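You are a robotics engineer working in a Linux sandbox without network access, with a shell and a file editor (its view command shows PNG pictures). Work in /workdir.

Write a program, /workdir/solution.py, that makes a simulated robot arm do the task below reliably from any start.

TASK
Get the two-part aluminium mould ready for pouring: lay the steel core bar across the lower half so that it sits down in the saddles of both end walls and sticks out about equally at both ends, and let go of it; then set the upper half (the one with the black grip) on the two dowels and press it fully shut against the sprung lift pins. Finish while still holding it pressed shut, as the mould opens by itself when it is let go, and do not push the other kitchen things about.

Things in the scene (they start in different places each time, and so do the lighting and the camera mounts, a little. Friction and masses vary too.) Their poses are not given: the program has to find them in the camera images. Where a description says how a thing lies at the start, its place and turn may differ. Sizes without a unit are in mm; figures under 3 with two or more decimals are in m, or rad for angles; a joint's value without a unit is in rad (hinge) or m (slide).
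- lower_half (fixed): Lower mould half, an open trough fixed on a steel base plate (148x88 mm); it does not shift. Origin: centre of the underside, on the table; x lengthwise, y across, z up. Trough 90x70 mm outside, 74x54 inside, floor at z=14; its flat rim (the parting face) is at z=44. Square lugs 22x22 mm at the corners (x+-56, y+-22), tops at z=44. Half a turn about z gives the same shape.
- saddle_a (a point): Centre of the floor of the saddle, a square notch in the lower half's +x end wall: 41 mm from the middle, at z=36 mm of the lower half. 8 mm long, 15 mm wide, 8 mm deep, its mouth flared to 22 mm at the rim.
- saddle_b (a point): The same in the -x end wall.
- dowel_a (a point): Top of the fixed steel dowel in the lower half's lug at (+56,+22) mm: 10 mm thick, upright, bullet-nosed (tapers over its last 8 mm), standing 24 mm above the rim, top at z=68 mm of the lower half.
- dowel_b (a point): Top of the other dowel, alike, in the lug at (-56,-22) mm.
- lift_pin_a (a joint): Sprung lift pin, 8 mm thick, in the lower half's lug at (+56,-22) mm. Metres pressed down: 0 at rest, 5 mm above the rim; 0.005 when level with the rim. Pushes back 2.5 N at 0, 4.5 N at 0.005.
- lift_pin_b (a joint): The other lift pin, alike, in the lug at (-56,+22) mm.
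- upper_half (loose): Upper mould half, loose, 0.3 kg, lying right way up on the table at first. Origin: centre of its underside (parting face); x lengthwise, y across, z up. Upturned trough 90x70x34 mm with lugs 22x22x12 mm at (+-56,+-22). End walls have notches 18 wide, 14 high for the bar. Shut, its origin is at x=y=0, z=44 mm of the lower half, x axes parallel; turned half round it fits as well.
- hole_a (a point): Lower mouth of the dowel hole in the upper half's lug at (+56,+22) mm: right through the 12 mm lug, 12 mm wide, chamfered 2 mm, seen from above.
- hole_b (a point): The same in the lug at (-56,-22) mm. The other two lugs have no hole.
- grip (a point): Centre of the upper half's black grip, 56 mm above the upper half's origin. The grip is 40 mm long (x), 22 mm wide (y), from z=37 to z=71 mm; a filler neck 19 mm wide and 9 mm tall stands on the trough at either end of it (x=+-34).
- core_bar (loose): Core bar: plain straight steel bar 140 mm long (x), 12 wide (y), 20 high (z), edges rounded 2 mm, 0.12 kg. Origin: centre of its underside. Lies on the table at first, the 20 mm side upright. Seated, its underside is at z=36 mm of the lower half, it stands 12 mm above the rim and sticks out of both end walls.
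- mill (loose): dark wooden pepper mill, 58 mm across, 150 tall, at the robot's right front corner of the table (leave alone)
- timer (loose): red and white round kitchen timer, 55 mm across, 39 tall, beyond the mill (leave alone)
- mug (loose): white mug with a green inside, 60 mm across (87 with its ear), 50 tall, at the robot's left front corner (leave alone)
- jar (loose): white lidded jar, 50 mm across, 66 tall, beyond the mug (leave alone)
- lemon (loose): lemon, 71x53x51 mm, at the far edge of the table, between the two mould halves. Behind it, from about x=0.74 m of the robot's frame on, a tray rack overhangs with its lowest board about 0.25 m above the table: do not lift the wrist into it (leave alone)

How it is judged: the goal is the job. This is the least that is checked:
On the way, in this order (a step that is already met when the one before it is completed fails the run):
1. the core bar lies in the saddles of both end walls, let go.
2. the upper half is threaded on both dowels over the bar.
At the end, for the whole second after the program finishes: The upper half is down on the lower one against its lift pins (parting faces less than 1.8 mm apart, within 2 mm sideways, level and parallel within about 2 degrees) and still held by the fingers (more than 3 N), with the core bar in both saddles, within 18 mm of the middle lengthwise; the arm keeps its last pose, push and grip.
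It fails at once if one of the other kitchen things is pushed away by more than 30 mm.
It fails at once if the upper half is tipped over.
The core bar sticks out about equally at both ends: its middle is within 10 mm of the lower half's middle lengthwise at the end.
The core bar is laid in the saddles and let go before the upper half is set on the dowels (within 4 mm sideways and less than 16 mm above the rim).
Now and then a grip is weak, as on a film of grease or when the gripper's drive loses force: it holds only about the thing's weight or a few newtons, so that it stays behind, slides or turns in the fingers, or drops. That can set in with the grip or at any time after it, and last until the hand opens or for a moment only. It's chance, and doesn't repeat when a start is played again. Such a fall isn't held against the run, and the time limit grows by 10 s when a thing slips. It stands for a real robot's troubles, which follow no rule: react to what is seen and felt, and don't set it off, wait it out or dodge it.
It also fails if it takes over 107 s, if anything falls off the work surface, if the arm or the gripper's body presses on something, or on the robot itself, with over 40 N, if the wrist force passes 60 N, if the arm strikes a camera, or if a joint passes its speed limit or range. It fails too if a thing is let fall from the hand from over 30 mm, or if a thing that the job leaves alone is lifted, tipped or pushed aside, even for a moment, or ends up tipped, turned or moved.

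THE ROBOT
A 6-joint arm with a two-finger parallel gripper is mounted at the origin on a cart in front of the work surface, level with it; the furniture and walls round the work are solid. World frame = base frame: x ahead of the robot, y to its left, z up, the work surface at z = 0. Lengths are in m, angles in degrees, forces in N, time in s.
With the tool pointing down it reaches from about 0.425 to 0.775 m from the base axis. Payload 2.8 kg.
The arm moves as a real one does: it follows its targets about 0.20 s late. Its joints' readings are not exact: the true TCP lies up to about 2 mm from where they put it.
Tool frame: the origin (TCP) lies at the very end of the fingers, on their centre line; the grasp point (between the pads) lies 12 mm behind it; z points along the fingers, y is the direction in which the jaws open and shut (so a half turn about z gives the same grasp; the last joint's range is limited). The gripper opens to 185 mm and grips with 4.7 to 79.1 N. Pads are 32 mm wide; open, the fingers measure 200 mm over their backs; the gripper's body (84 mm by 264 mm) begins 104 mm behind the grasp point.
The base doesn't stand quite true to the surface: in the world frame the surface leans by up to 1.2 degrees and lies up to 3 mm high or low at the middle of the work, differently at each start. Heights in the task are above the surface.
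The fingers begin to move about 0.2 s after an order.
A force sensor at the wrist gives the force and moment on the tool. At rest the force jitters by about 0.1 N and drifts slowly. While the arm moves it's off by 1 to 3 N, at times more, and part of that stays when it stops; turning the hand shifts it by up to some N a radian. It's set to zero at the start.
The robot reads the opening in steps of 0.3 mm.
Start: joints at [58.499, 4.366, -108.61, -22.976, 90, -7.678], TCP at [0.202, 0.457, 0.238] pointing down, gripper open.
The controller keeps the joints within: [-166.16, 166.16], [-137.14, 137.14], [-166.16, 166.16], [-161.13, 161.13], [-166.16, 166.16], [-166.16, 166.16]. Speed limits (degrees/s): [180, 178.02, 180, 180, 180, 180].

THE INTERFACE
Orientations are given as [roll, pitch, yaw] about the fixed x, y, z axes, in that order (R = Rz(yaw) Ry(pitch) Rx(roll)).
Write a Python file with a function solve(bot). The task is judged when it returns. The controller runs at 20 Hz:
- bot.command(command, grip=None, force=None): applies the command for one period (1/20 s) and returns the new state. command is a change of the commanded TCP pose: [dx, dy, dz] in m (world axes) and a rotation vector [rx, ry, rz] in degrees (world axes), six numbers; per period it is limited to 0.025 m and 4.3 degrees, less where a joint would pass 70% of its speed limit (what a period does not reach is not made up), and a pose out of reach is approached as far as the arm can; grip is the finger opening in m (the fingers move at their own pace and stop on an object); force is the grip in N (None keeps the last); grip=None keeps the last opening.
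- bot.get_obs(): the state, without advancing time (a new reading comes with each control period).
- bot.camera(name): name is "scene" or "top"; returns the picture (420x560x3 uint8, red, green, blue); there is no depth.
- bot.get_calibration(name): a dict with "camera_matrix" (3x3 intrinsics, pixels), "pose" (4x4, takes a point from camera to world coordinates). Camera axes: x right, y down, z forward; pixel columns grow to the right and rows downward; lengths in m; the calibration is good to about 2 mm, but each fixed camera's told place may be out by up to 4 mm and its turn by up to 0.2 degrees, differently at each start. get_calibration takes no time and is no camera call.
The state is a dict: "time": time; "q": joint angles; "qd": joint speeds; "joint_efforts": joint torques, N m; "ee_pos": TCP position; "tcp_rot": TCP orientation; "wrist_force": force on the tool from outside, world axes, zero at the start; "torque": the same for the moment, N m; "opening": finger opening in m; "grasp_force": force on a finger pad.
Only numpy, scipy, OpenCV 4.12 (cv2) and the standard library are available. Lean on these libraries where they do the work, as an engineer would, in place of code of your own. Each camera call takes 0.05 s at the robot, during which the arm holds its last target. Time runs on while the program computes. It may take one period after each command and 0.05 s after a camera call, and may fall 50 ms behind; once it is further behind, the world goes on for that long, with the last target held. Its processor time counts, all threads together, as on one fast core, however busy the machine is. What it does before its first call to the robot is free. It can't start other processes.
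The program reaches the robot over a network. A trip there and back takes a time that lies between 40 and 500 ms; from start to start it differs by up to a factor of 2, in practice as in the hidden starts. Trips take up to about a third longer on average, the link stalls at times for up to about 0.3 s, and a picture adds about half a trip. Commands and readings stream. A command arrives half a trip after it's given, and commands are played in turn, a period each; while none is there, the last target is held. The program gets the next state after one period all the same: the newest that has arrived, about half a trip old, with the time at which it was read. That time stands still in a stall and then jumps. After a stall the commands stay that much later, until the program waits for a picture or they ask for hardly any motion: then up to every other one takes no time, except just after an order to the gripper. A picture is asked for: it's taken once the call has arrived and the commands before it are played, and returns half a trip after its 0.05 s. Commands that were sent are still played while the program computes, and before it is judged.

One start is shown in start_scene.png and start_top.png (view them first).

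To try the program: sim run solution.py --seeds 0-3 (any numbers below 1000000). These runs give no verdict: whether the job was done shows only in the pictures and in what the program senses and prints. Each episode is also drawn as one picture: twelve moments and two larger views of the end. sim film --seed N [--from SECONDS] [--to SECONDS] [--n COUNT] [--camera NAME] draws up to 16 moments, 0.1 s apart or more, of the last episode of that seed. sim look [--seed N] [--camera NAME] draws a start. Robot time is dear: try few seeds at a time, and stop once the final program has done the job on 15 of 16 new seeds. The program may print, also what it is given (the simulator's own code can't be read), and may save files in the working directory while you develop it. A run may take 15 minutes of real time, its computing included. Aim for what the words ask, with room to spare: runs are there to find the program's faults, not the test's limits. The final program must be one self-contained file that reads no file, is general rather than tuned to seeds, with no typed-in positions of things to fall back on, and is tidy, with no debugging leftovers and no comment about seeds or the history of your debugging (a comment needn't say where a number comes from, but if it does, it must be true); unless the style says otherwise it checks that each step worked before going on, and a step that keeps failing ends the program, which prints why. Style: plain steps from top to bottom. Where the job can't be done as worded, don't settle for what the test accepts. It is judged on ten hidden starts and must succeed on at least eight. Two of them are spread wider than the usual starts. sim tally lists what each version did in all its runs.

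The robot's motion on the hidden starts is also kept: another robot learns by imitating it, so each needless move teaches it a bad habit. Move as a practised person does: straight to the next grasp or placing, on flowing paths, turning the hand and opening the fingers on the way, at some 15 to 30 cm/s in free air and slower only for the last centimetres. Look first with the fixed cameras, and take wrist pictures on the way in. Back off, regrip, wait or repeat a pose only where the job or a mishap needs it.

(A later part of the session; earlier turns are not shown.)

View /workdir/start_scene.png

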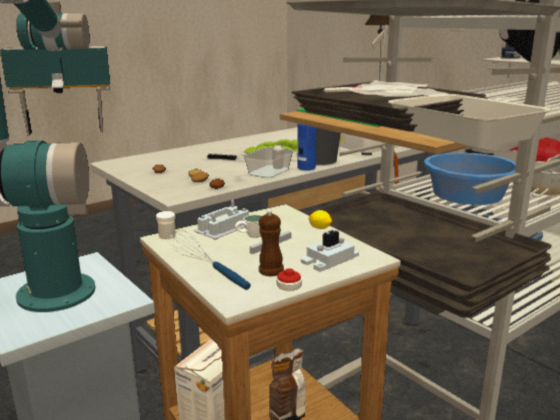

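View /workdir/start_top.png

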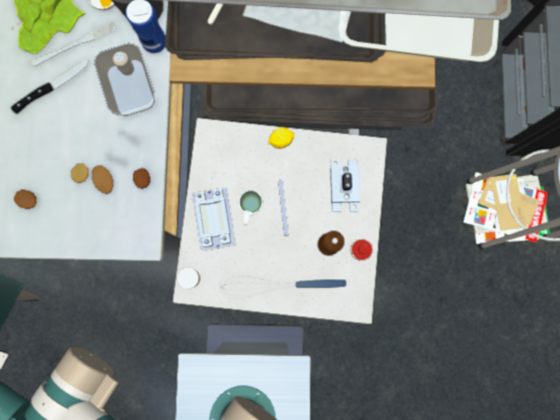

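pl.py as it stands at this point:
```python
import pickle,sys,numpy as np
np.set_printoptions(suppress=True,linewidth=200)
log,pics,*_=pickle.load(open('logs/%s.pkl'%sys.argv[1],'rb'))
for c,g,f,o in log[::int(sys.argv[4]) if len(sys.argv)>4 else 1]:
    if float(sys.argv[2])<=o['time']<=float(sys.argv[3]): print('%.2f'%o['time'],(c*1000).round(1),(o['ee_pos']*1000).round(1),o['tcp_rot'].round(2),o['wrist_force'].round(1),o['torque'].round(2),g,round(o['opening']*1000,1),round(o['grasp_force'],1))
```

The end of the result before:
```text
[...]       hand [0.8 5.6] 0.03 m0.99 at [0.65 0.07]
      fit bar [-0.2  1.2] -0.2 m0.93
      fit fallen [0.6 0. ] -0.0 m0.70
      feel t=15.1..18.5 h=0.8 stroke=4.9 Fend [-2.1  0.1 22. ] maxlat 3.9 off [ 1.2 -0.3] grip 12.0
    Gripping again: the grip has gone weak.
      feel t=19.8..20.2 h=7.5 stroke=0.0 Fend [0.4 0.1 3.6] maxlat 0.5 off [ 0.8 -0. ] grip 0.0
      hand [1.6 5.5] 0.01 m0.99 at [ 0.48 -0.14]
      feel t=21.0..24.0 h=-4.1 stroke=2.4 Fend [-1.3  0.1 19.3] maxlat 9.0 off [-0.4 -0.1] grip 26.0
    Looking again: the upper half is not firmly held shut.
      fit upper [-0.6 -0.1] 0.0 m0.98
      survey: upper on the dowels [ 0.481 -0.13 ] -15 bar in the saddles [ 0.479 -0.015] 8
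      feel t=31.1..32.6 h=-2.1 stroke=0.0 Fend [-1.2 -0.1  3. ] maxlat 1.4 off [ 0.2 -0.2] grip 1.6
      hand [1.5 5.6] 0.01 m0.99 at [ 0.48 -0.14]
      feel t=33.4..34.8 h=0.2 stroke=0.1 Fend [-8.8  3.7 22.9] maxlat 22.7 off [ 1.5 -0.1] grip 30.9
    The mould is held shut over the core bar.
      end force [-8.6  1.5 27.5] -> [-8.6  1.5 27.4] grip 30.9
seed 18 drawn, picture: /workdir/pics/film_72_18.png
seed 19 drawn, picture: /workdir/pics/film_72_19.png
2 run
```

```bash
cd /workdir && python3 pl.py h018 19 27 2 | cut -c1-150; echo;  python3 pl.py h019 18.3 24.5 2 | cut -c1-150; python3 pl.py h019 31 36 2 | cut -c1-150
```

```text
19.03 [ 614.5 -220.4   82.4] [ 616.1 -221.1   84.4] [-179.54   -1.29  -14.37] [-1.2  2.6 16.9] [ 0.35  0.99 -0.09] 0.0 21.8 9.2
19.14 [ 614.5 -220.4   82.4] [ 616.1 -221.1   84.4] [-179.54   -1.3   -14.37] [-1.   2.6 17.6] [ 0.33  0.95 -0.09] 0.0 21.8 9.3
19.23 [ 614.5 -220.4   82.4] [ 616.1 -221.1   84.4] [-179.54   -1.3   -14.37] [-0.9  2.4 17.7] [ 0.32  0.91 -0.08] 0.0 21.8 9.3
19.33 [ 616.1 -221.1   91.9] [ 616.1 -221.1   84.4] [-179.54   -1.3   -14.37] [-0.7  2.6 17.9] [ 0.32  0.92 -0.08] 0.0 21.8 9.3
19.44 [ 616.1 -221.1   91.9] [ 616.  -221.1   84.4] [-179.54   -1.3   -14.37] [-0.8  2.5 17.9] [ 0.31  0.91 -0.1 ] 0.0 21.8 9.4
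19.53 [ 616.1 -221.1   91.9] [ 616.1 -221.1   84.4] [-179.55   -1.3   -14.37] [-0.7  2.5 17.7] [ 0.32  0.93 -0.09] 0.0 21.8 9.4
19.63 [ 616.1 -221.1   91.9] [ 615.2 -220.7   84.4] [-179.51   -1.1   -14.37] [ 5.3 -0.8  8. ] [-0.59 -0.72 -0.06] 0.0 21.8 9.2
19.74 [ 616.1 -221.1   91.9] [ 614.5 -220.5   85.8] [-179.47   -0.87  -14.37] [ 7.1 -4.7  2.7] [-1.54 -1.26  0.  ] 0.0 22.2 8.1
19.84 [ 616.1 -221.1   91.9] [ 614.5 -220.5   86.7] [-179.46   -0.82  -14.37] [ 6.8 -4.5  2.1] [-1.55 -1.25  0.01] 0.0 22.2 8.1
19.93 [ 616.1 -221.1   91.9] [ 614.5 -220.5   87. ] [-179.45   -0.79  -14.37] [ 7.  -4.7  1.8] [-1.56 -1.28  0.  ] 0.0 22.2 8.0
20.04 [ 616.1 -221.1   91.9] [ 614.4 -220.5   87.1] [-179.45   -0.78  -14.37] [ 7.2 -4.6  1.6] [-1.55 -1.35  0.  ] 0.0 22.2 8.1
20.13 [ 616.1 -221.1   91.9] [ 614.4 -220.4   87.1] [-179.45   -0.77  -14.37] [ 7.4 -4.8  1.5] [-1.57 -1.36  0.01] 0.0 22.2 8.1
20.24 [ 616.1 -221.1   91.9] [ 614.4 -220.5   87.1] [-179.45   -0.77  -14.37] [ 7.4 -4.7  1.6] [-1.58 -1.36  0.  ] 0.0 22.2 8.1
20.33 [ 616.1 -221.1   91.9] [ 614.5 -220.4   87.1] [-179.45   -0.77  -14.37] [ 7.4 -4.6  1.5] [-1.58 -1.38 -0.  ] 0.0 22.2 8.1
20.44 [ 616.1 -221.1   91.9] [ 614.4 -220.4   87.1] [-179.45   -0.76  -14.37] [ 7.3 -4.7  1.6] [-1.59 -1.36 -0.  ] 0.042 22.2 8.1
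20.54 [ 616.1 -221.1   91.9] [ 614.5 -220.5   87.2] [-179.45   -0.77  -14.38] [ 7.  -5.2  2.2] [-1.69 -1.26  0.02] 0.042 21.8 31.6
20.63 [ 616.1 -221.1   91.9] [ 614.5 -220.5   87.2] [-179.46   -0.77  -14.37] [ 6.4 -5.1  2.2] [-1.71 -1.13  0.  ] 0.042 21.8 31.6
20.73 [ 615.8 -221.    94.1] [ 614.5 -220.3   87.2] [-179.43   -0.77  -14.37] [6.5 0.5 3.7] [-0.29 -1.05 -0.02] 0.042 22.5 5.1
20.83 [ 615.6 -221.    96.4] [ 613.6 -219.8   86.5] [-179.37   -0.57  -14.37] [3.9 0.7 0.5] [-0.02 -0.27 -0.12] 0.042 35.9 0.4
20.93 [ 615.6 -221.    94.7] [ 613.5 -219.7   87.3] [-179.36   -0.56  -14.38] [ 2.   0.6 -0.4] [-0.07  0.03 -0.09] 0.024499999999999997 41.2 0.0
21.04 [ 615.5 -221.    93.3] [ 614.4 -220.1   90.6] [-179.39   -0.74  -14.37] [ 2.3  1.  -0.8] [-0.04  0.01 -0.09] 0.024499999999999997 41.8 0.0
21.13 [ 615.5 -220.9   92. ] [ 615.3 -220.5   93.9] [-179.44   -0.94  -14.37] [2.5 0.7 0.3] [-0.01  0.01 -0.09] 0.024499999999999997 42.1 0.0
21.23 [ 615.5 -220.9   90.9] [ 615.7 -220.7   95.1] [-179.46   -1.04  -14.37] [2.5 1.  0. ] [-0.03  0.01 -0.08] 0.024499999999999997 41.2 0.0
21.33 [ 615.4 -220.9   89.9] [ 615.7 -220.7   95.1] [-179.46   -1.04  -14.37] [2.5 0.9 0.1] [-0.03  0.01 -0.08] 0.024499999999999997 28.7 0.0
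21.43 [ 615.4 -220.9   88.9] [ 615.8 -220.8   95.2] [-179.46   -1.06  -14.37] [ 2.3  0.6 -0.6] [-0.02  0.04 -0.09] 0.024499999999999997 25.0 0.0
21.53 [ 615.3 -220.9   88.1] [ 616.9 -221.3   95.5] [-179.51   -1.28  -14.37] [2.4 1.  0.4] [-0.02  0.02 -0.08] 0.024499999999999997 24.6 0.0
21.62 [ 615.3 -220.9   87.9] [ 617.3 -221.5   94.4] [-179.52   -1.32  -14.37] [2.6 0.6 0.3] [-0.03 -0.   -0.09] 0.024499999999999997 24.6 0.0
21.73 [ 615.2 -220.9   87.9] [ 616.7 -221.2   91.8] [-179.49   -1.2   -14.36] [ 2.6  0.7 -0.2] [-0.02  0.02 -0.08] 0.024499999999999997 24.6 0.0
21.83 [ 615.2 -220.9   87.4] [ 615.9 -220.9   89.9] [-179.47   -1.09  -14.37] [ 2.6  0.9 -0.2] [-0.02  0.02 -0.09] 0.024499999999999997 24.6 0.0
21.94 [ 615.1 -220.9   86.4] [ 615.8 -221.    89.2] [-179.5    -1.1   -14.37] [2.1 0.7 1.7] [-0.13  0.14 -0.1 ] 0.024499999999999997 24.6 0.8
22.04 [ 615.1 -220.9   85.5] [ 615.8 -221.    89. ] [-179.5    -1.11  -14.37] [2.2 0.5 1.8] [-0.19  0.08 -0.1 ] 0.024499999999999997 24.6 0.9
22.13 [ 615.  -220.9   85.1] [ 615.7 -220.9   88.7] [-179.5    -1.11  -14.37] [2.3 0.2 2.4] [-0.23  0.05 -0.1 ] 0.024499999999999997 24.6 1.1
22.24 [ 615.  -220.9   84.6] [ 615.7 -221.    87.8] [-179.52   -1.11  -14.37] [ 2.6 -0.2  2.8] [-0.32 -0.03 -0.08] 0.024499999999999997 24.6 1.4
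22.33 [ 614.9 -220.8   83.8] [ 615.6 -221.    87. ] [-179.54   -1.1   -14.37] [ 2.9 -0.5  3.3] [-0.42 -0.09 -0.08] 0.024499999999999997 24.6 1.7
22.44 [ 614.8 -220.8   83. ] [ 615.5 -221.    86.3] [-179.53   -1.09  -14.37] [ 2.8 -0.4  4. ] [-0.46 -0.09 -0.09] 0.024499999999999997 24.6 2.0
22.53 [ 614.6 -220.8   82.3] [ 615.4 -221.    85.8] [-179.53   -1.09  -14.37] [ 2.9 -0.3  4.4] [-0.45 -0.1  -0.08] 0.024499999999999997 24.6 2.1
22.63 [ 614.6 -220.8   81.7] [ 615.3 -220.9   85.1] [-179.53   -1.09  -14.37] [ 3.3 -0.3  5. ] [-0.44 -0.19 -0.09] 0.024499999999999997 24.6 2.5
22.73 [ 615.4 -220.9   83.7] [ 615.5 -221.    84.7] [-179.54   -1.14  -14.37] [3.9 0.3 6.6] [-0.24 -0.36 -0.09] 0.024499999999999997 24.6 3.3
22.84 [ 615.4 -220.9   83.7] [ 615.7 -221.    84.5] [-179.54   -1.2   -14.36] [ 1.1  4.  11.9] [ 0.59  0.36 -0.11] 0.0 24.3 6.1
22.93 [ 615.4 -220.9   83.7] [ 615.8 -221.1   84.3] [-179.55   -1.25  -14.37] [ 0.6  4.1 13.6] [ 0.6   0.46 -0.11] 0.0 24.3 6.9
23.03 [ 615.4 -220.9   83.7] [ 615.8 -221.1   84.4] [-179.55   -1.25  -14.36] [ 0.7  4.  13.7] [ 0.6   0.46 -0.12] 0.0 24.3 7.0
23.13 [ 615.4 -220.9   83.7] [ 615.8 -221.1   84.3] [-179.56   -1.24  -14.37] [ 1.5  1.2 10.8] [-0.02  0.24 -0.11] 0.0 23.7 5.6
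23.55 [ 615.4 -221.    82.7] [ 615.8 -221.3   84.4] [-179.59   -1.25  -14.37] [ 1.5  0.1 12.9] [-0.25  0.24 -0.08] 0.0 21.8 36.5
23.64 [ 615.5 -221.    81.7] [ 615.7 -221.3   84.3] [-179.59   -1.24  -14.37] [ 1.6  0.1 12.7] [-0.25  0.24 -0.1 ] 0.0 21.8 36.5
23.73 [ 615.5 -221.1   80.8] [ 615.8 -221.3   84.4] [-179.59   -1.25  -14.37] [ 1.5  0.1 12.7] [-0.25  0.24 -0.09] 0.0 21.8 36.5
23.84 [ 615.5 -221.2   80.5] [ 615.8 -221.3   84.3] [-179.59   -1.25  -14.37] [-0.8  1.2 12.6] [ 0.03  0.85 -0.09] 0.0 21.8 36.5
23.94 [ 615.5 -221.2   80.4] [ 616.3 -221.5   84.4] [-179.61   -1.35  -14.37] [-1.4  2.5 15.3] [ 0.49  1.26 -0.08] 0.0 21.8 36.7
24.05 [ 614.9 -221.    80.4] [ 616.9 -221.8   84.3] [-179.63   -1.47  -14.36] [-2.5  2.8 20.1] [ 0.76  1.75 -0.06] 0.0 21.8 36.9
24.15 [ 614.6 -220.9   80.4] [ 617.3 -222.    84.3] [-179.65   -1.54  -14.36] [-2.8  3.1 21.6] [ 0.82  1.89 -0.07] 0.0 21.8 37.1
24.23 [ 614.3 -220.8   80.4] [ 617.5 -222.1   84.4] [-179.65   -1.58  -14.37] [-4.5  3.8 23.5] [ 1.01  2.32 -0.04] 0.0 21.8 37.2
24.34 [ 613.9 -220.7   81.4] [ 617.5 -222.1   84.4] [-179.66   -1.62  -14.37] [-5.5  4.3 27.5] [ 1.12  2.54 -0.07] 0.0 21.8 37.6
24.44 [ 613.9 -220.7   82.3] [ 617.5 -222.1   84.3] [-179.67   -1.66  -14.37] [-6.6  4.8 31.2] [ 1.24  2.77 -0.05] 0.0 21.8 37.9
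24.53 [ 613.9 -220.7   82.3] [ 617.5 -222.1   84.3] [-179.68   -1.69  -14.36] [-7.5  5.1 34.3] [ 1.33  2.96 -0.05] 0.0 21.8 38.3
24.63 [ 613.9 -220.7   82.3] [ 617.5 -222.1   84.4] [-179.68   -1.71  -14.37] [-2.7  3.1 30.5] [ 0.86  1.86 -0.04] 0.0 21.8 38.1
24.74 [ 614.1 -220.8   82.3] [ 617.5 -222.1   84.4] [-179.68   -1.71  -14.36] [ 2.6  0.8 22.4] [ 0.33  0.63 -0.07] 0.0 21.8 37.7
24.84 [ 614.4 -221.    81.3] [ 617.4 -222.1   84.4] [-179.68   -1.71  -14.37] [ 5.3 -0.4 20.3] [-0.   -0.08 -0.07] 0.0 21.8 37.6
24.94 [ 614.7 -221.1   80.9] [ 617.4 -222.    84.4] [-179.68   -1.71  -14.37] [ 5.6 -0.5 19.7] [-0.06 -0.18 -0.08] 0.0 21.8 37.6
25.04 [ 614.9 -221.2   80.8] [ 617.4 -222.    84.4] [-179.68   -1.71  -14.36] [ 5.7 -0.6 19.8] [-0.06 -0.2  -0.07] 0.0 21.8 37.6
25.14 [ 615.  -221.3   80.7] [ 617.4 -222.    84.4] [-179.68   -1.7   -14.37] [ 5.7 -0.5 19.7] [-0.07 -0.18 -0.08] 0.0 21.8 37.6
25.25 [ 615.1 -221.4   80.6] [ 617.4 -222.    84.4] [-179.68   -1.7   -14.37] [ 5.7 -0.5 19.5] [-0.06 -0.2  -0.09] 0.0 21.8 37.6
25.35 [ 615.2 -221.5   80.4] [ 617.4 -222.    84.4] [-179.68   -1.71  -14.36] [ 5.7 -0.5 19.6] [-0.05 -0.19 -0.08] 0.0 21.8 37.6
25.43 [ 615.3 -221.6   80.3] [ 617.4 -222.    84.4] [-179.68   -1.71  -14.36] [ 5.6 -0.5 19.6] [-0.07 -0.19 -0.08] 0.0 21.8 37.6
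25.54 [ 615.4 -221.7   80.1] [ 617.4 -222.    84.4] [-179.68   -1.7   -14.36] [ 5.8 -0.5 19.7] [-0.06 -0.19 -0.08] 0.0 21.8 37.6
25.65 [ 615.5 -221.8   79.9] [ 617.4 -222.    84.4] [-179.68   -1.71  -14.37] [ 5.7 -0.7 19.6] [-0.07 -0.2  -0.08] 0.0 21.8 37.6
25.75 [ 615.4 -221.8   79.8] [ 617.4 -222.    84.4] [-179.68   -1.71  -14.36] [ 5.1 -0.2 24.8] [ 0.06  0.08 -0.08] 0.0 21.8 37.8
25.85 [ 615.1 -221.7   79.7] [ 617.4 -222.    84.3] [-179.68   -1.71  -14.37] [ 3.3  0.4 27.7] [ 0.23  0.47 -0.07] 0.0 21.8 38.0
25.94 [ 615.  -221.7   81.3] [ 617.4 -222.1   84.3] [-179.68   -1.71  -14.36] [ 1.3  1.3 30.5] [ 0.43  0.92 -0.08] 0.0 21.8 38.1
26.04 [ 615.  -221.7   81.3] [ 617.4 -222.1   84.3] [-179.68   -1.71  -14.36] [-1.1  2.4 31.3] [ 0.69  1.52 -0.06] 0.0 21.8 38.1
26.14 [ 615.  -221.7   81.3] [ 617.4 -222.1   84.3] [-179.68   -1.71  -14.36] [-1.2  2.3 31.4] [ 0.69  1.51 -0.07] 0.0 21.8 38.1
26.25 [ 615.  -221.7   81.3] [ 617.5 -222.    84.4] [-179.68   -1.71  -14.37] [-1.2  2.3 31.4] [ 0.69  1.53 -0.06] 0.0 21.8 38.1
26.34 [ 615.  -221.7   81.2] [ 617.5 -222.1   84.3] [-179.68   -1.71  -14.36] [-1.2  2.3 31.4] [ 0.68  1.52 -0.06] 0.0 21.8 38.2
26.44 [ 615.  -221.7   81.1] [ 617.4 -222.    84.3] [-179.68   -1.7   -14.36] [-1.1  2.4 31.2] [ 0.7   1.51 -0.07] 0.0 21.8 38.2

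18.38 [ 477.2 -135.9   78.4] [ 479.6 -136.9   80.4] [-179.18   -1.1   -15.03] [-1.5 -0.3 19.3] [ 0.09  0.62 -0.  ] 0.0 21.8 12.0
18.48 [ 477.2 -135.9   78.4] [ 479.7 -136.9   80.4] [-179.18   -1.1   -15.04] [-1.4 -0.4 19.2] [ 0.08  0.62 -0.  ] 0.0 21.8 12.0
18.58 [ 479.6 -136.9   87.7] [ 479.6 -136.9   80.4] [-179.18   -1.1   -15.04] [-1.4 -0.3 19.2] [0.09 0.64 0.01] 0.0 21.8 12.0
18.69 [ 479.6 -136.9   87.7] [ 479.6 -136.9   80.4] [-179.18   -1.1   -15.04] [-1.4 -0.3 19.3] [0.09 0.63 0.  ] 0.0 21.8 12.0
18.78 [ 479.6 -136.9   87.7] [ 479.6 -136.9   80.4] [-179.18   -1.1   -15.04] [-1.5 -0.3 19.3] [ 0.1   0.64 -0.  ] 0.0 21.8 12.0
18.89 [ 479.6 -136.9   87.7] [ 477.9 -136.2   80.4] [-179.12   -0.73  -15.04] [ 1.6 -1.8  7.6] [-0.4  -0.39  0.01] 0.0 21.8 10.3
18.98 [ 479.6 -136.9   87.7] [ 477.4 -136.    82.4] [-179.1    -0.53  -15.04] [ 3.1 -4.6  3.3] [-1.07 -0.67 -0.03] 0.0 22.2 7.5
19.08 [ 479.6 -136.9   87.7] [ 477.5 -136.    84. ] [-179.08   -0.44  -15.04] [ 2.3 -4.   1.9] [-0.88 -0.42 -0.02] 0.0 22.2 7.4
19.18 [ 479.6 -136.9   87.7] [ 477.7 -136.1   85. ] [-179.07   -0.41  -15.04] [ 0.6 -2.3  1.2] [-0.41 -0.   -0.02] 0.0 21.8 6.8
19.28 [ 479.6 -136.9   87.7] [ 477.7 -136.1   85.5] [-179.06   -0.38  -15.06] [ 1.5 -2.1 -3.6] [-0.38 -0.29  0.01] 0.0 21.8 5.8
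19.38 [ 479.6 -136.9   87.7] [ 477.9 -136.1   85.9] [-179.06   -0.39  -15.06] [ 0.4 -0.7 -3.4] [-0.04  0.02 -0.  ] 0.042 21.8 5.7
19.48 [ 479.6 -136.9   87.7] [ 478.5 -136.4   86.7] [-179.08   -0.5   -15.06] [ 0.5 -0.7 -3.2] [-0.04  0.01  0.01] 0.042 21.8 5.7
19.59 [ 479.6 -136.9   87.7] [ 479.  -136.7   87.3] [-179.09   -0.59  -15.06] [ 0.6 -0.7 -3.2] [-0.04 -0.    0.02] 0.042 21.8 26.7
19.68 [ 479.5 -136.9   88.3] [ 479.3 -136.7   87.6] [-179.1    -0.63  -15.06] [ 0.2 -0.8 -3.3] [-0.06  0.1   0.01] 0.042 21.8 26.7
19.79 [ 478.6 -136.5   91.8] [ 479.6 -136.9   88. ] [-179.11   -0.68  -15.06] [ 0.4 -1.1 -0.4] [-0.04  0.03  0.01] 0.042 27.1 0.0
19.88 [ 478.1 -136.4   91.5] [ 480.  -137.    88.4] [-179.12   -0.74  -15.06] [ 0.4 -1.   0.2] [-0.03  0.02  0.  ] 0.024499999999999997 39.0 0.0
19.99 [ 478.1 -136.4   89.9] [ 479.9 -137.    88.8] [-179.12   -0.76  -15.06] [ 0.7 -1.2 -0. ] [-0.06  0.01  0.01] 0.024499999999999997 41.8 0.0
20.09 [ 478.2 -136.3   88.5] [ 479.1 -136.7   90.1] [-179.11   -0.7   -15.06] [ 0.3 -1.1 -0.9] [-0.04  0.02 -0.  ] 0.024499999999999997 41.8 0.0
20.18 [ 478.1 -136.3   87.3] [ 479.1 -136.7   91.8] [-179.13   -0.8   -15.06] [ 0.7 -0.8  0. ] [-0.03  0.02  0.01] 0.024499999999999997 42.1 0.0
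20.28 [ 479.2 -136.7   90.9] [ 479.2 -136.7   92.1] [-179.13   -0.84  -15.06] [ 0.5 -0.8  0.2] [-0.04  0.    0.02] 0.024499999999999997 38.1 0.0
20.39 [ 479.2 -136.7   90.9] [ 479.4 -136.8   92.2] [-179.14   -0.87  -15.06] [ 0.1 -0.5 -0.1] [-0.02  0.04  0.  ] 0.0 26.2 0.0
20.48 [ 479.2 -136.7   90.9] [ 480.4 -137.3   91.9] [-179.17   -1.04  -15.06] [ 1.1 -0.9  0.3] [-0.05 -0.01  0.  ] 0.0 24.6 0.0
20.58 [ 479.2 -136.7   90.9] [ 480.2 -137.1   91. ] [-179.15   -0.96  -15.06] [ 0.6 -0.8  0.1] [-0.03  0.    0.  ] 0.0 24.6 0.0
20.68 [ 479.2 -136.7   90.9] [ 479.6 -136.9   90.5] [-179.13   -0.83  -15.06] [ 0.1 -0.8 -0.4] [-0.03  0.02  0.01] 0.0 24.6 0.0
21.12 [ 479.2 -136.7   89.9] [ 478.2 -136.3   90.1] [-179.09   -0.53  -15.08] [ 1.2 -1.7 -1.1] [-0.34 -0.3   0.02] 0.0 21.8 26.0
21.23 [ 479.3 -136.7   88.9] [ 478.3 -136.3   90.2] [-179.09   -0.54  -15.08] [ 0.3 -1.1 -1.3] [-0.13 -0.02  0.  ] 0.0 21.8 26.0
21.32 [ 479.3 -136.7   87.9] [ 478.3 -136.3   90.2] [-179.09   -0.54  -15.08] [ 0.5 -1.1 -2.2] [-0.13 -0.02 -0.  ] 0.0 21.8 26.0
21.43 [ 479.3 -136.7   86.9] [ 478.9 -136.5   90.7] [-179.1    -0.66  -15.08] [ 0.4 -1.  -3.6] [-0.04  0.05  0.01] 0.0 21.8 26.0
21.52 [ 479.3 -136.7   86.8] [ 479.8 -137.3   91.6] [-179.2    -0.91  -15.08] [-5.8  0.8 -2.7] [0.41 1.81 0.03] 0.0 21.8 26.0
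21.62 [ 479.1 -136.7   86.8] [ 479.8 -137.2   90.9] [-179.22   -0.96  -15.07] [-5.2 -0.3 -2.6] [0.17 1.68 0.03] 0.0 21.8 26.0
21.72 [ 479.  -136.7   86.7] [ 479.9 -137.3   90.1] [-179.22   -0.99  -15.06] [-5.3 -0.2 -0.2] [0.33 1.89 0.02] 0.0 21.8 26.0
21.82 [ 478.6 -136.5   86. ] [ 479.9 -137.3   89.6] [-179.22   -1.    -15.07] [-8.2  0.9  2.8] [0.54 2.55 0.02] 0.0 21.8 26.0
21.92 [ 478.3 -136.5   85.6] [ 479.9 -137.3   89.4] [-179.23   -1.01  -15.07] [-8.   0.9  3. ] [0.55 2.54 0.04] 0.0 21.8 26.0
22.02 [ 478.1 -136.4   85.4] [ 479.9 -137.3   89.3] [-179.23   -1.03  -15.07] [-8.1  1.   3.4] [0.55 2.53 0.03] 0.0 21.8 26.0
22.12 [ 477.9 -136.4   85.3] [ 479.9 -137.2   89.1] [-179.23   -1.07  -15.06] [-7.1  0.7  3.1] [0.47 2.29 0.03] 0.0 21.8 26.0
22.22 [ 477.7 -136.4   85.1] [ 479.9 -137.2   88.9] [-179.24   -1.1   -15.06] [-6.3  0.4  3.1] [0.38 2.07 0.03] 0.0 21.8 26.0
22.32 [ 477.6 -136.3   84.9] [ 479.8 -137.2   88.7] [-179.25   -1.14  -15.07] [-5.7  0.2  3.3] [0.32 1.86 0.01] 0.0 21.8 26.0
22.42 [ 477.5 -136.3   84.7] [ 479.8 -137.2   88.7] [-179.25   -1.17  -15.06] [-5.1 -0.   3.4] [0.26 1.72 0.01] 0.0 21.8 26.0
22.51 [ 477.4 -136.3   84.6] [ 479.8 -137.2   88.6] [-179.25   -1.19  -15.07] [-4.8 -0.2  3.3] [0.21 1.6  0.01] 0.0 21.8 26.0
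22.62 [ 477.3 -136.3   84.6] [ 479.7 -137.1   88.5] [-179.26   -1.22  -15.06] [-4.3 -0.4  3.4] [0.17 1.44 0.01] 0.0 21.8 26.0
22.71 [ 477.2 -136.3   84.5] [ 479.7 -137.1   88.3] [-179.26   -1.24  -15.06] [-2.8 -1.   3.4] [ 0.01  1.01 -0.01] 0.0 21.8 26.0
22.82 [ 477.2 -136.3   84.2] [ 479.6 -137.    87.7] [-179.25   -1.24  -15.06] [ 0.8 -1.4  3.3] [-0.22 -0.   -0.01] 0.0 21.8 26.0
22.92 [ 477.1 -136.3   83.8] [ 479.2 -136.9   87. ] [-179.25   -1.18  -15.06] [ 1.4 -1.4  4. ] [-0.16 -0.25 -0.  ] 0.0 21.8 26.0
23.01 [ 477.1 -136.2   83.3] [ 478.6 -136.6   86.2] [-179.23   -1.09  -15.07] [ 1.4 -1.3  4.5] [-0.16 -0.27 -0.01] 0.0 21.8 26.0
23.12 [ 477.  -136.2   82.6] [ 478.1 -136.4   85.6] [-179.22   -1.02  -15.06] [ 1.7 -1.5  5.4] [-0.16 -0.29 -0.  ] 0.0 21.8 26.0
23.21 [ 476.6 -136.1   82.1] [ 478.2 -136.4   85.4] [-179.22   -1.04  -15.06] [ 0.6 -0.   9.7] [0.22 0.3  0.  ] 0.0 21.8 26.0
23.32 [ 476.3 -136.    81.8] [ 478.3 -136.4   85.3] [-179.22   -1.09  -15.06] [ 0.4  1.1 11.9] [ 0.55  0.41 -0.04] 0.0 21.8 26.0
23.42 [ 476.2 -136.    81.6] [ 478.5 -136.5   85. ] [-179.22   -1.14  -15.06] [-1.4  1.2 15.5] [ 0.43  0.84 -0.03] 0.0 21.8 26.0
23.52 [ 476.2 -136.    83. ] [ 478.9 -136.6   85. ] [-179.24   -1.23  -15.06] [-2.9  0.4 19. ] [ 0.29  1.22 -0.01] 0.0 21.8 26.0
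23.62 [ 476.2 -136.    83. ] [ 478.9 -136.7   85. ] [-179.25   -1.3   -15.06] [-2.9  0.1 20.3] [0.33 1.18 0.  ] 0.0 21.8 26.0
23.72 [ 476.2 -136.    83. ] [ 478.9 -136.7   85. ] [-179.26   -1.34  -15.06] [-0.9 -0.6 19.6] [0.15 0.71 0.  ] 0.0 21.8 26.0
23.82 [ 476.2 -136.    83. ] [ 478.9 -136.7   85. ] [-179.25   -1.33  -15.06] [-0.8 -0.6 19.4] [ 0.13  0.7  -0.  ] 0.0 21.8 26.0
23.91 [ 476.2 -136.    83. ] [ 478.9 -136.7   85. ] [-179.26   -1.34  -15.06] [-0.8 -0.6 19.4] [ 0.15  0.69 -0.  ] 0.0 21.8 26.0
24.02 [ 476.2 -136.    83. ] [ 478.9 -136.7   85. ] [-179.26   -1.33  -15.06] [-0.7 -0.7 19.4] [0.15 0.69 0.  ] 0.0 21.8 26.0
24.12 [ 478.9 -136.7   89.9] [ 478.9 -136.7   85. ] [-179.25   -1.33  -15.06] [-0.9 -0.6 19.5] [0.15 0.69 0.01] 0.0 21.8 26.0
24.22 [ 478.9 -136.7   89.9] [ 478.9 -136.7   85. ] [-179.26   -1.34  -15.06] [-0.9 -0.7 19.4] [ 0.14  0.7  -0.  ] 0.0 21.8 26.0
24.32 [ 478.9 -136.7   89.9] [ 478.8 -136.6   85. ] [-179.25   -1.3   -15.07] [ 4.6 -2.7 19.9] [-0.37 -0.58  0.01] 0.0 21.8 26.0
24.42 [ 478.9 -136.7   89.9] [ 477.9 -136.3   85.7] [-179.21   -0.99  -15.07] [ 8.7 -6.9  2.7] [-1.68 -2.37 -0.06] 0.0 21.8 26.0
31.03 [ 479.1 -136.6   99.3] [ 472.6 -119.2  146.4] [-179.36   -0.47  -13.37] [ 0.4 -1.7  0.2] [-0.12  0.01  0.  ] 0.042 42.1 0.0
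31.14 [ 479.1 -136.6   94.3] [ 477.2 -130.8  137.9] [-179.36   -0.75  -14.43] [ 0.9 -1.6  0.5] [-0.1  -0.    0.01] 0.042 42.1 0.0
31.24 [ 479.  -136.5   92.5] [ 480.2 -136.2  125.9] [-179.38   -0.96  -14.87] [ 0.7 -1.2  0.5] [-0.08 -0.03  0.  ] 0.024499999999999997 42.1 0.0
31.34 [ 479.2 -136.5   90.9] [ 479.6 -137.2  111.9] [-179.33   -0.72  -15.01] [ 0.2 -0.8 -1. ] [-0.04  0.02 -0.  ] 0.024499999999999997 42.1 0.0
31.43 [ 479.2 -136.5   89.4] [ 479.2 -137.4  102.9] [-179.31   -0.59  -15.05] [ 0.5 -0.7 -1.3] [-0.04  0.03 -0.  ] 0.024499999999999997 42.1 0.0
31.54 [ 479.2 -136.5   88.2] [ 479.5 -137.2   97.4] [-179.25   -0.63  -15.05] [ 0.7 -0.8 -0.3] [-0.03  0.01  0.  ] 0.024499999999999997 41.8 0.0
31.63 [ 479.2 -136.5   87.1] [ 479.7 -137.1   94.7] [-179.23   -0.67  -15.06] [ 0.8 -1.3  0.2] [-0.02  0.01  0.  ] 0.024499999999999997 30.6 0.0
31.74 [ 479.2 -136.5   86.1] [ 479.7 -136.9   92.3] [-179.19   -0.67  -15.05] [ 0.4 -1.1  0.3] [-0.03  0.02  0.01] 0.024499999999999997 25.3 0.0
31.84 [ 479.2 -136.5   85.1] [ 479.6 -136.8   90.5] [-179.18   -0.64  -15.05] [ 0.4 -0.9 -0.3] [-0.03  0.01  0.01] 0.024499999999999997 24.6 0.0
31.93 [ 479.2 -136.5   84.5] [ 479.4 -136.7   89. ] [-179.16   -0.61  -15.06] [ 0.7 -0.9 -0. ] [-0.03  0.02  0.01] 0.024499999999999997 24.6 0.0
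32.03 [ 479.2 -136.5   84.3] [ 479.3 -136.6   87.7] [-179.15   -0.59  -15.05] [ 0.5 -0.8 -0.1] [-0.04  0.01  0.01] 0.024499999999999997 24.6 0.0
32.14 [ 479.2 -136.4   83.6] [ 479.3 -136.6   86.5] [-179.15   -0.58  -15.05] [ 0.7 -0.9 -0.2] [-0.03  0.02  0.01] 0.024499999999999997 24.6 0.0
32.23 [ 479.2 -136.4   82.6] [ 479.2 -136.6   85.6] [-179.14   -0.57  -15.05] [ 0.7 -1.1 -0.1] [-0.03  0.01  0.01] 0.024499999999999997 24.6 0.0
32.33 [ 479.1 -136.4   81.7] [ 479.4 -136.6   85.2] [-179.15   -0.59  -15.05] [-0.1 -1.2  1.8] [-0.12  0.2  -0.  ] 0.024499999999999997 24.6 0.8
32.44 [ 479.  -136.3   81.2] [ 479.5 -136.7   84.7] [-179.15   -0.61  -15.05] [-0.5 -1.5  2.1] [-0.14  0.23  0.01] 0.024499999999999997 24.6 1.0
32.53 [ 479.  -136.3   80.7] [ 479.5 -136.7   84. ] [-179.15   -0.61  -15.06] [-0.7 -1.6  2.6] [-0.19  0.24  0.01] 0.024499999999999997 24.6 1.3
32.62 [ 478.9 -136.3   79.9] [ 479.4 -136.7   83.2] [-179.15   -0.61  -15.06] [-0.5 -1.7  3.2] [-0.27  0.21  0.  ] 0.024499999999999997 24.6 1.6
32.73 [ 479.4 -136.7   82. ] [ 479.4 -136.7   82.4] [-179.15   -0.61  -15.06] [-0.1 -2.2  3.7] [-0.36  0.17  0.01] 0.0 24.6 1.9
32.83 [ 479.4 -136.7   82. ] [ 479.3 -136.7   81.9] [-179.16   -0.62  -15.06] [-0.2 -2.2  4.4] [-0.42  0.17 -0.  ] 0.0 24.6 2.1
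32.94 [ 479.4 -136.7   82. ] [ 479.3 -136.6   81.3] [-179.15   -0.6   -15.06] [ 0.2 -2.1  4.2] [-0.43  0.07 -0.  ] 0.0 24.6 2.2
33.03 [ 479.4 -136.7   82. ] [ 479.3 -136.6   81.4] [-179.15   -0.61  -15.05] [ 0.4 -2.3  4.6] [-0.43  0.05  0.01] 0.0 24.6 2.3
33.48 [ 479.4 -136.7   81.5] [ 478.8 -136.3   80.9] [-179.1    -0.5   -15.06] [ 4.3 -3.1  5.3] [-0.62 -1.12 -0.08] 0.0 21.8 29.1
33.58 [ 479.5 -136.7   80.5] [ 478.8 -136.2   80.9] [-179.1    -0.49  -15.06] [ 4.3 -3.   5.2] [-0.63 -1.12 -0.09] 0.0 21.8 29.1
33.66 [ 479.5 -136.7   79.5] [ 478.8 -136.2   80.9] [-179.1    -0.49  -15.05] [ 4.3 -3.1  5.2] [-0.62 -1.12 -0.09] 0.0 21.8 29.1
33.77 [ 479.6 -136.7   78.5] [ 478.8 -136.2   80.9] [-179.1    -0.49  -15.06] [ 4.4 -3.1  5.3] [-0.63 -1.13 -0.09] 0.0 21.8 29.1
33.87 [ 479.7 -136.7   77.5] [ 478.9 -136.3   80.9] [-179.1    -0.51  -15.05] [ 1.5 -1.8  5.3] [-0.26 -0.26 -0.08] 0.0 21.8 29.0
33.97 [ 479.7 -136.7   77.1] [ 479.3 -136.4   80.9] [-179.11   -0.58  -15.05] [-0.8 -0.4  5. ] [0.12 0.37 0.01] 0.0 21.8 29.0
34.08 [ 479.7 -136.7   76.9] [ 479.9 -136.7   80.5] [-179.13   -0.67  -15.05] [-1.5  0.2  9. ] [ 0.3   0.79 -0.01] 0.0 21.8 29.1
34.17 [ 478.8 -136.4   76.9] [ 480.8 -137.1   80.4] [-179.16   -0.82  -15.06] [-11.6   3.3  24.3] [1.07 3.3  0.01] 0.0 21.8 30.0
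34.27 [ 478.4 -136.3   78.4] [ 480.9 -137.2   80.4] [-179.17   -0.88  -15.06] [-16.5   4.8  31.6] [1.47 4.5  0.03] 0.0 21.8 30.4
34.38 [ 478.4 -136.3   78.4] [ 480.9 -137.2   80.4] [-179.18   -0.93  -15.05] [-20.3   6.1  37.2] [1.82 5.43 0.04] 0.0 21.8 31.0
34.47 [ 478.4 -136.3   78.4] [ 480.9 -137.2   80.4] [-179.18   -0.97  -15.05] [-11.2   2.6  28.4] [0.96 3.25 0.03] 0.0 21.8 30.9
34.58 [ 478.4 -136.3   78.4] [ 480.9 -137.2   80.4] [-179.19   -0.98  -15.05] [-8.4  1.5 27.4] [0.7  2.67 0.02] 0.0 21.8 30.9
34.67 [ 478.4 -136.3   78.4] [ 480.9 -137.2   80.4] [-179.18   -0.98  -15.05] [-8.4  1.5 27.4] [0.69 2.67 0.02] 0.0 21.8 30.9
34.77 [ 478.4 -136.3   78.4] [ 480.9 -137.2   80.4] [-179.18   -0.98  -15.05] [-8.4  1.4 27.4] [0.69 2.67 0.02] 0.0 21.8 30.9
```

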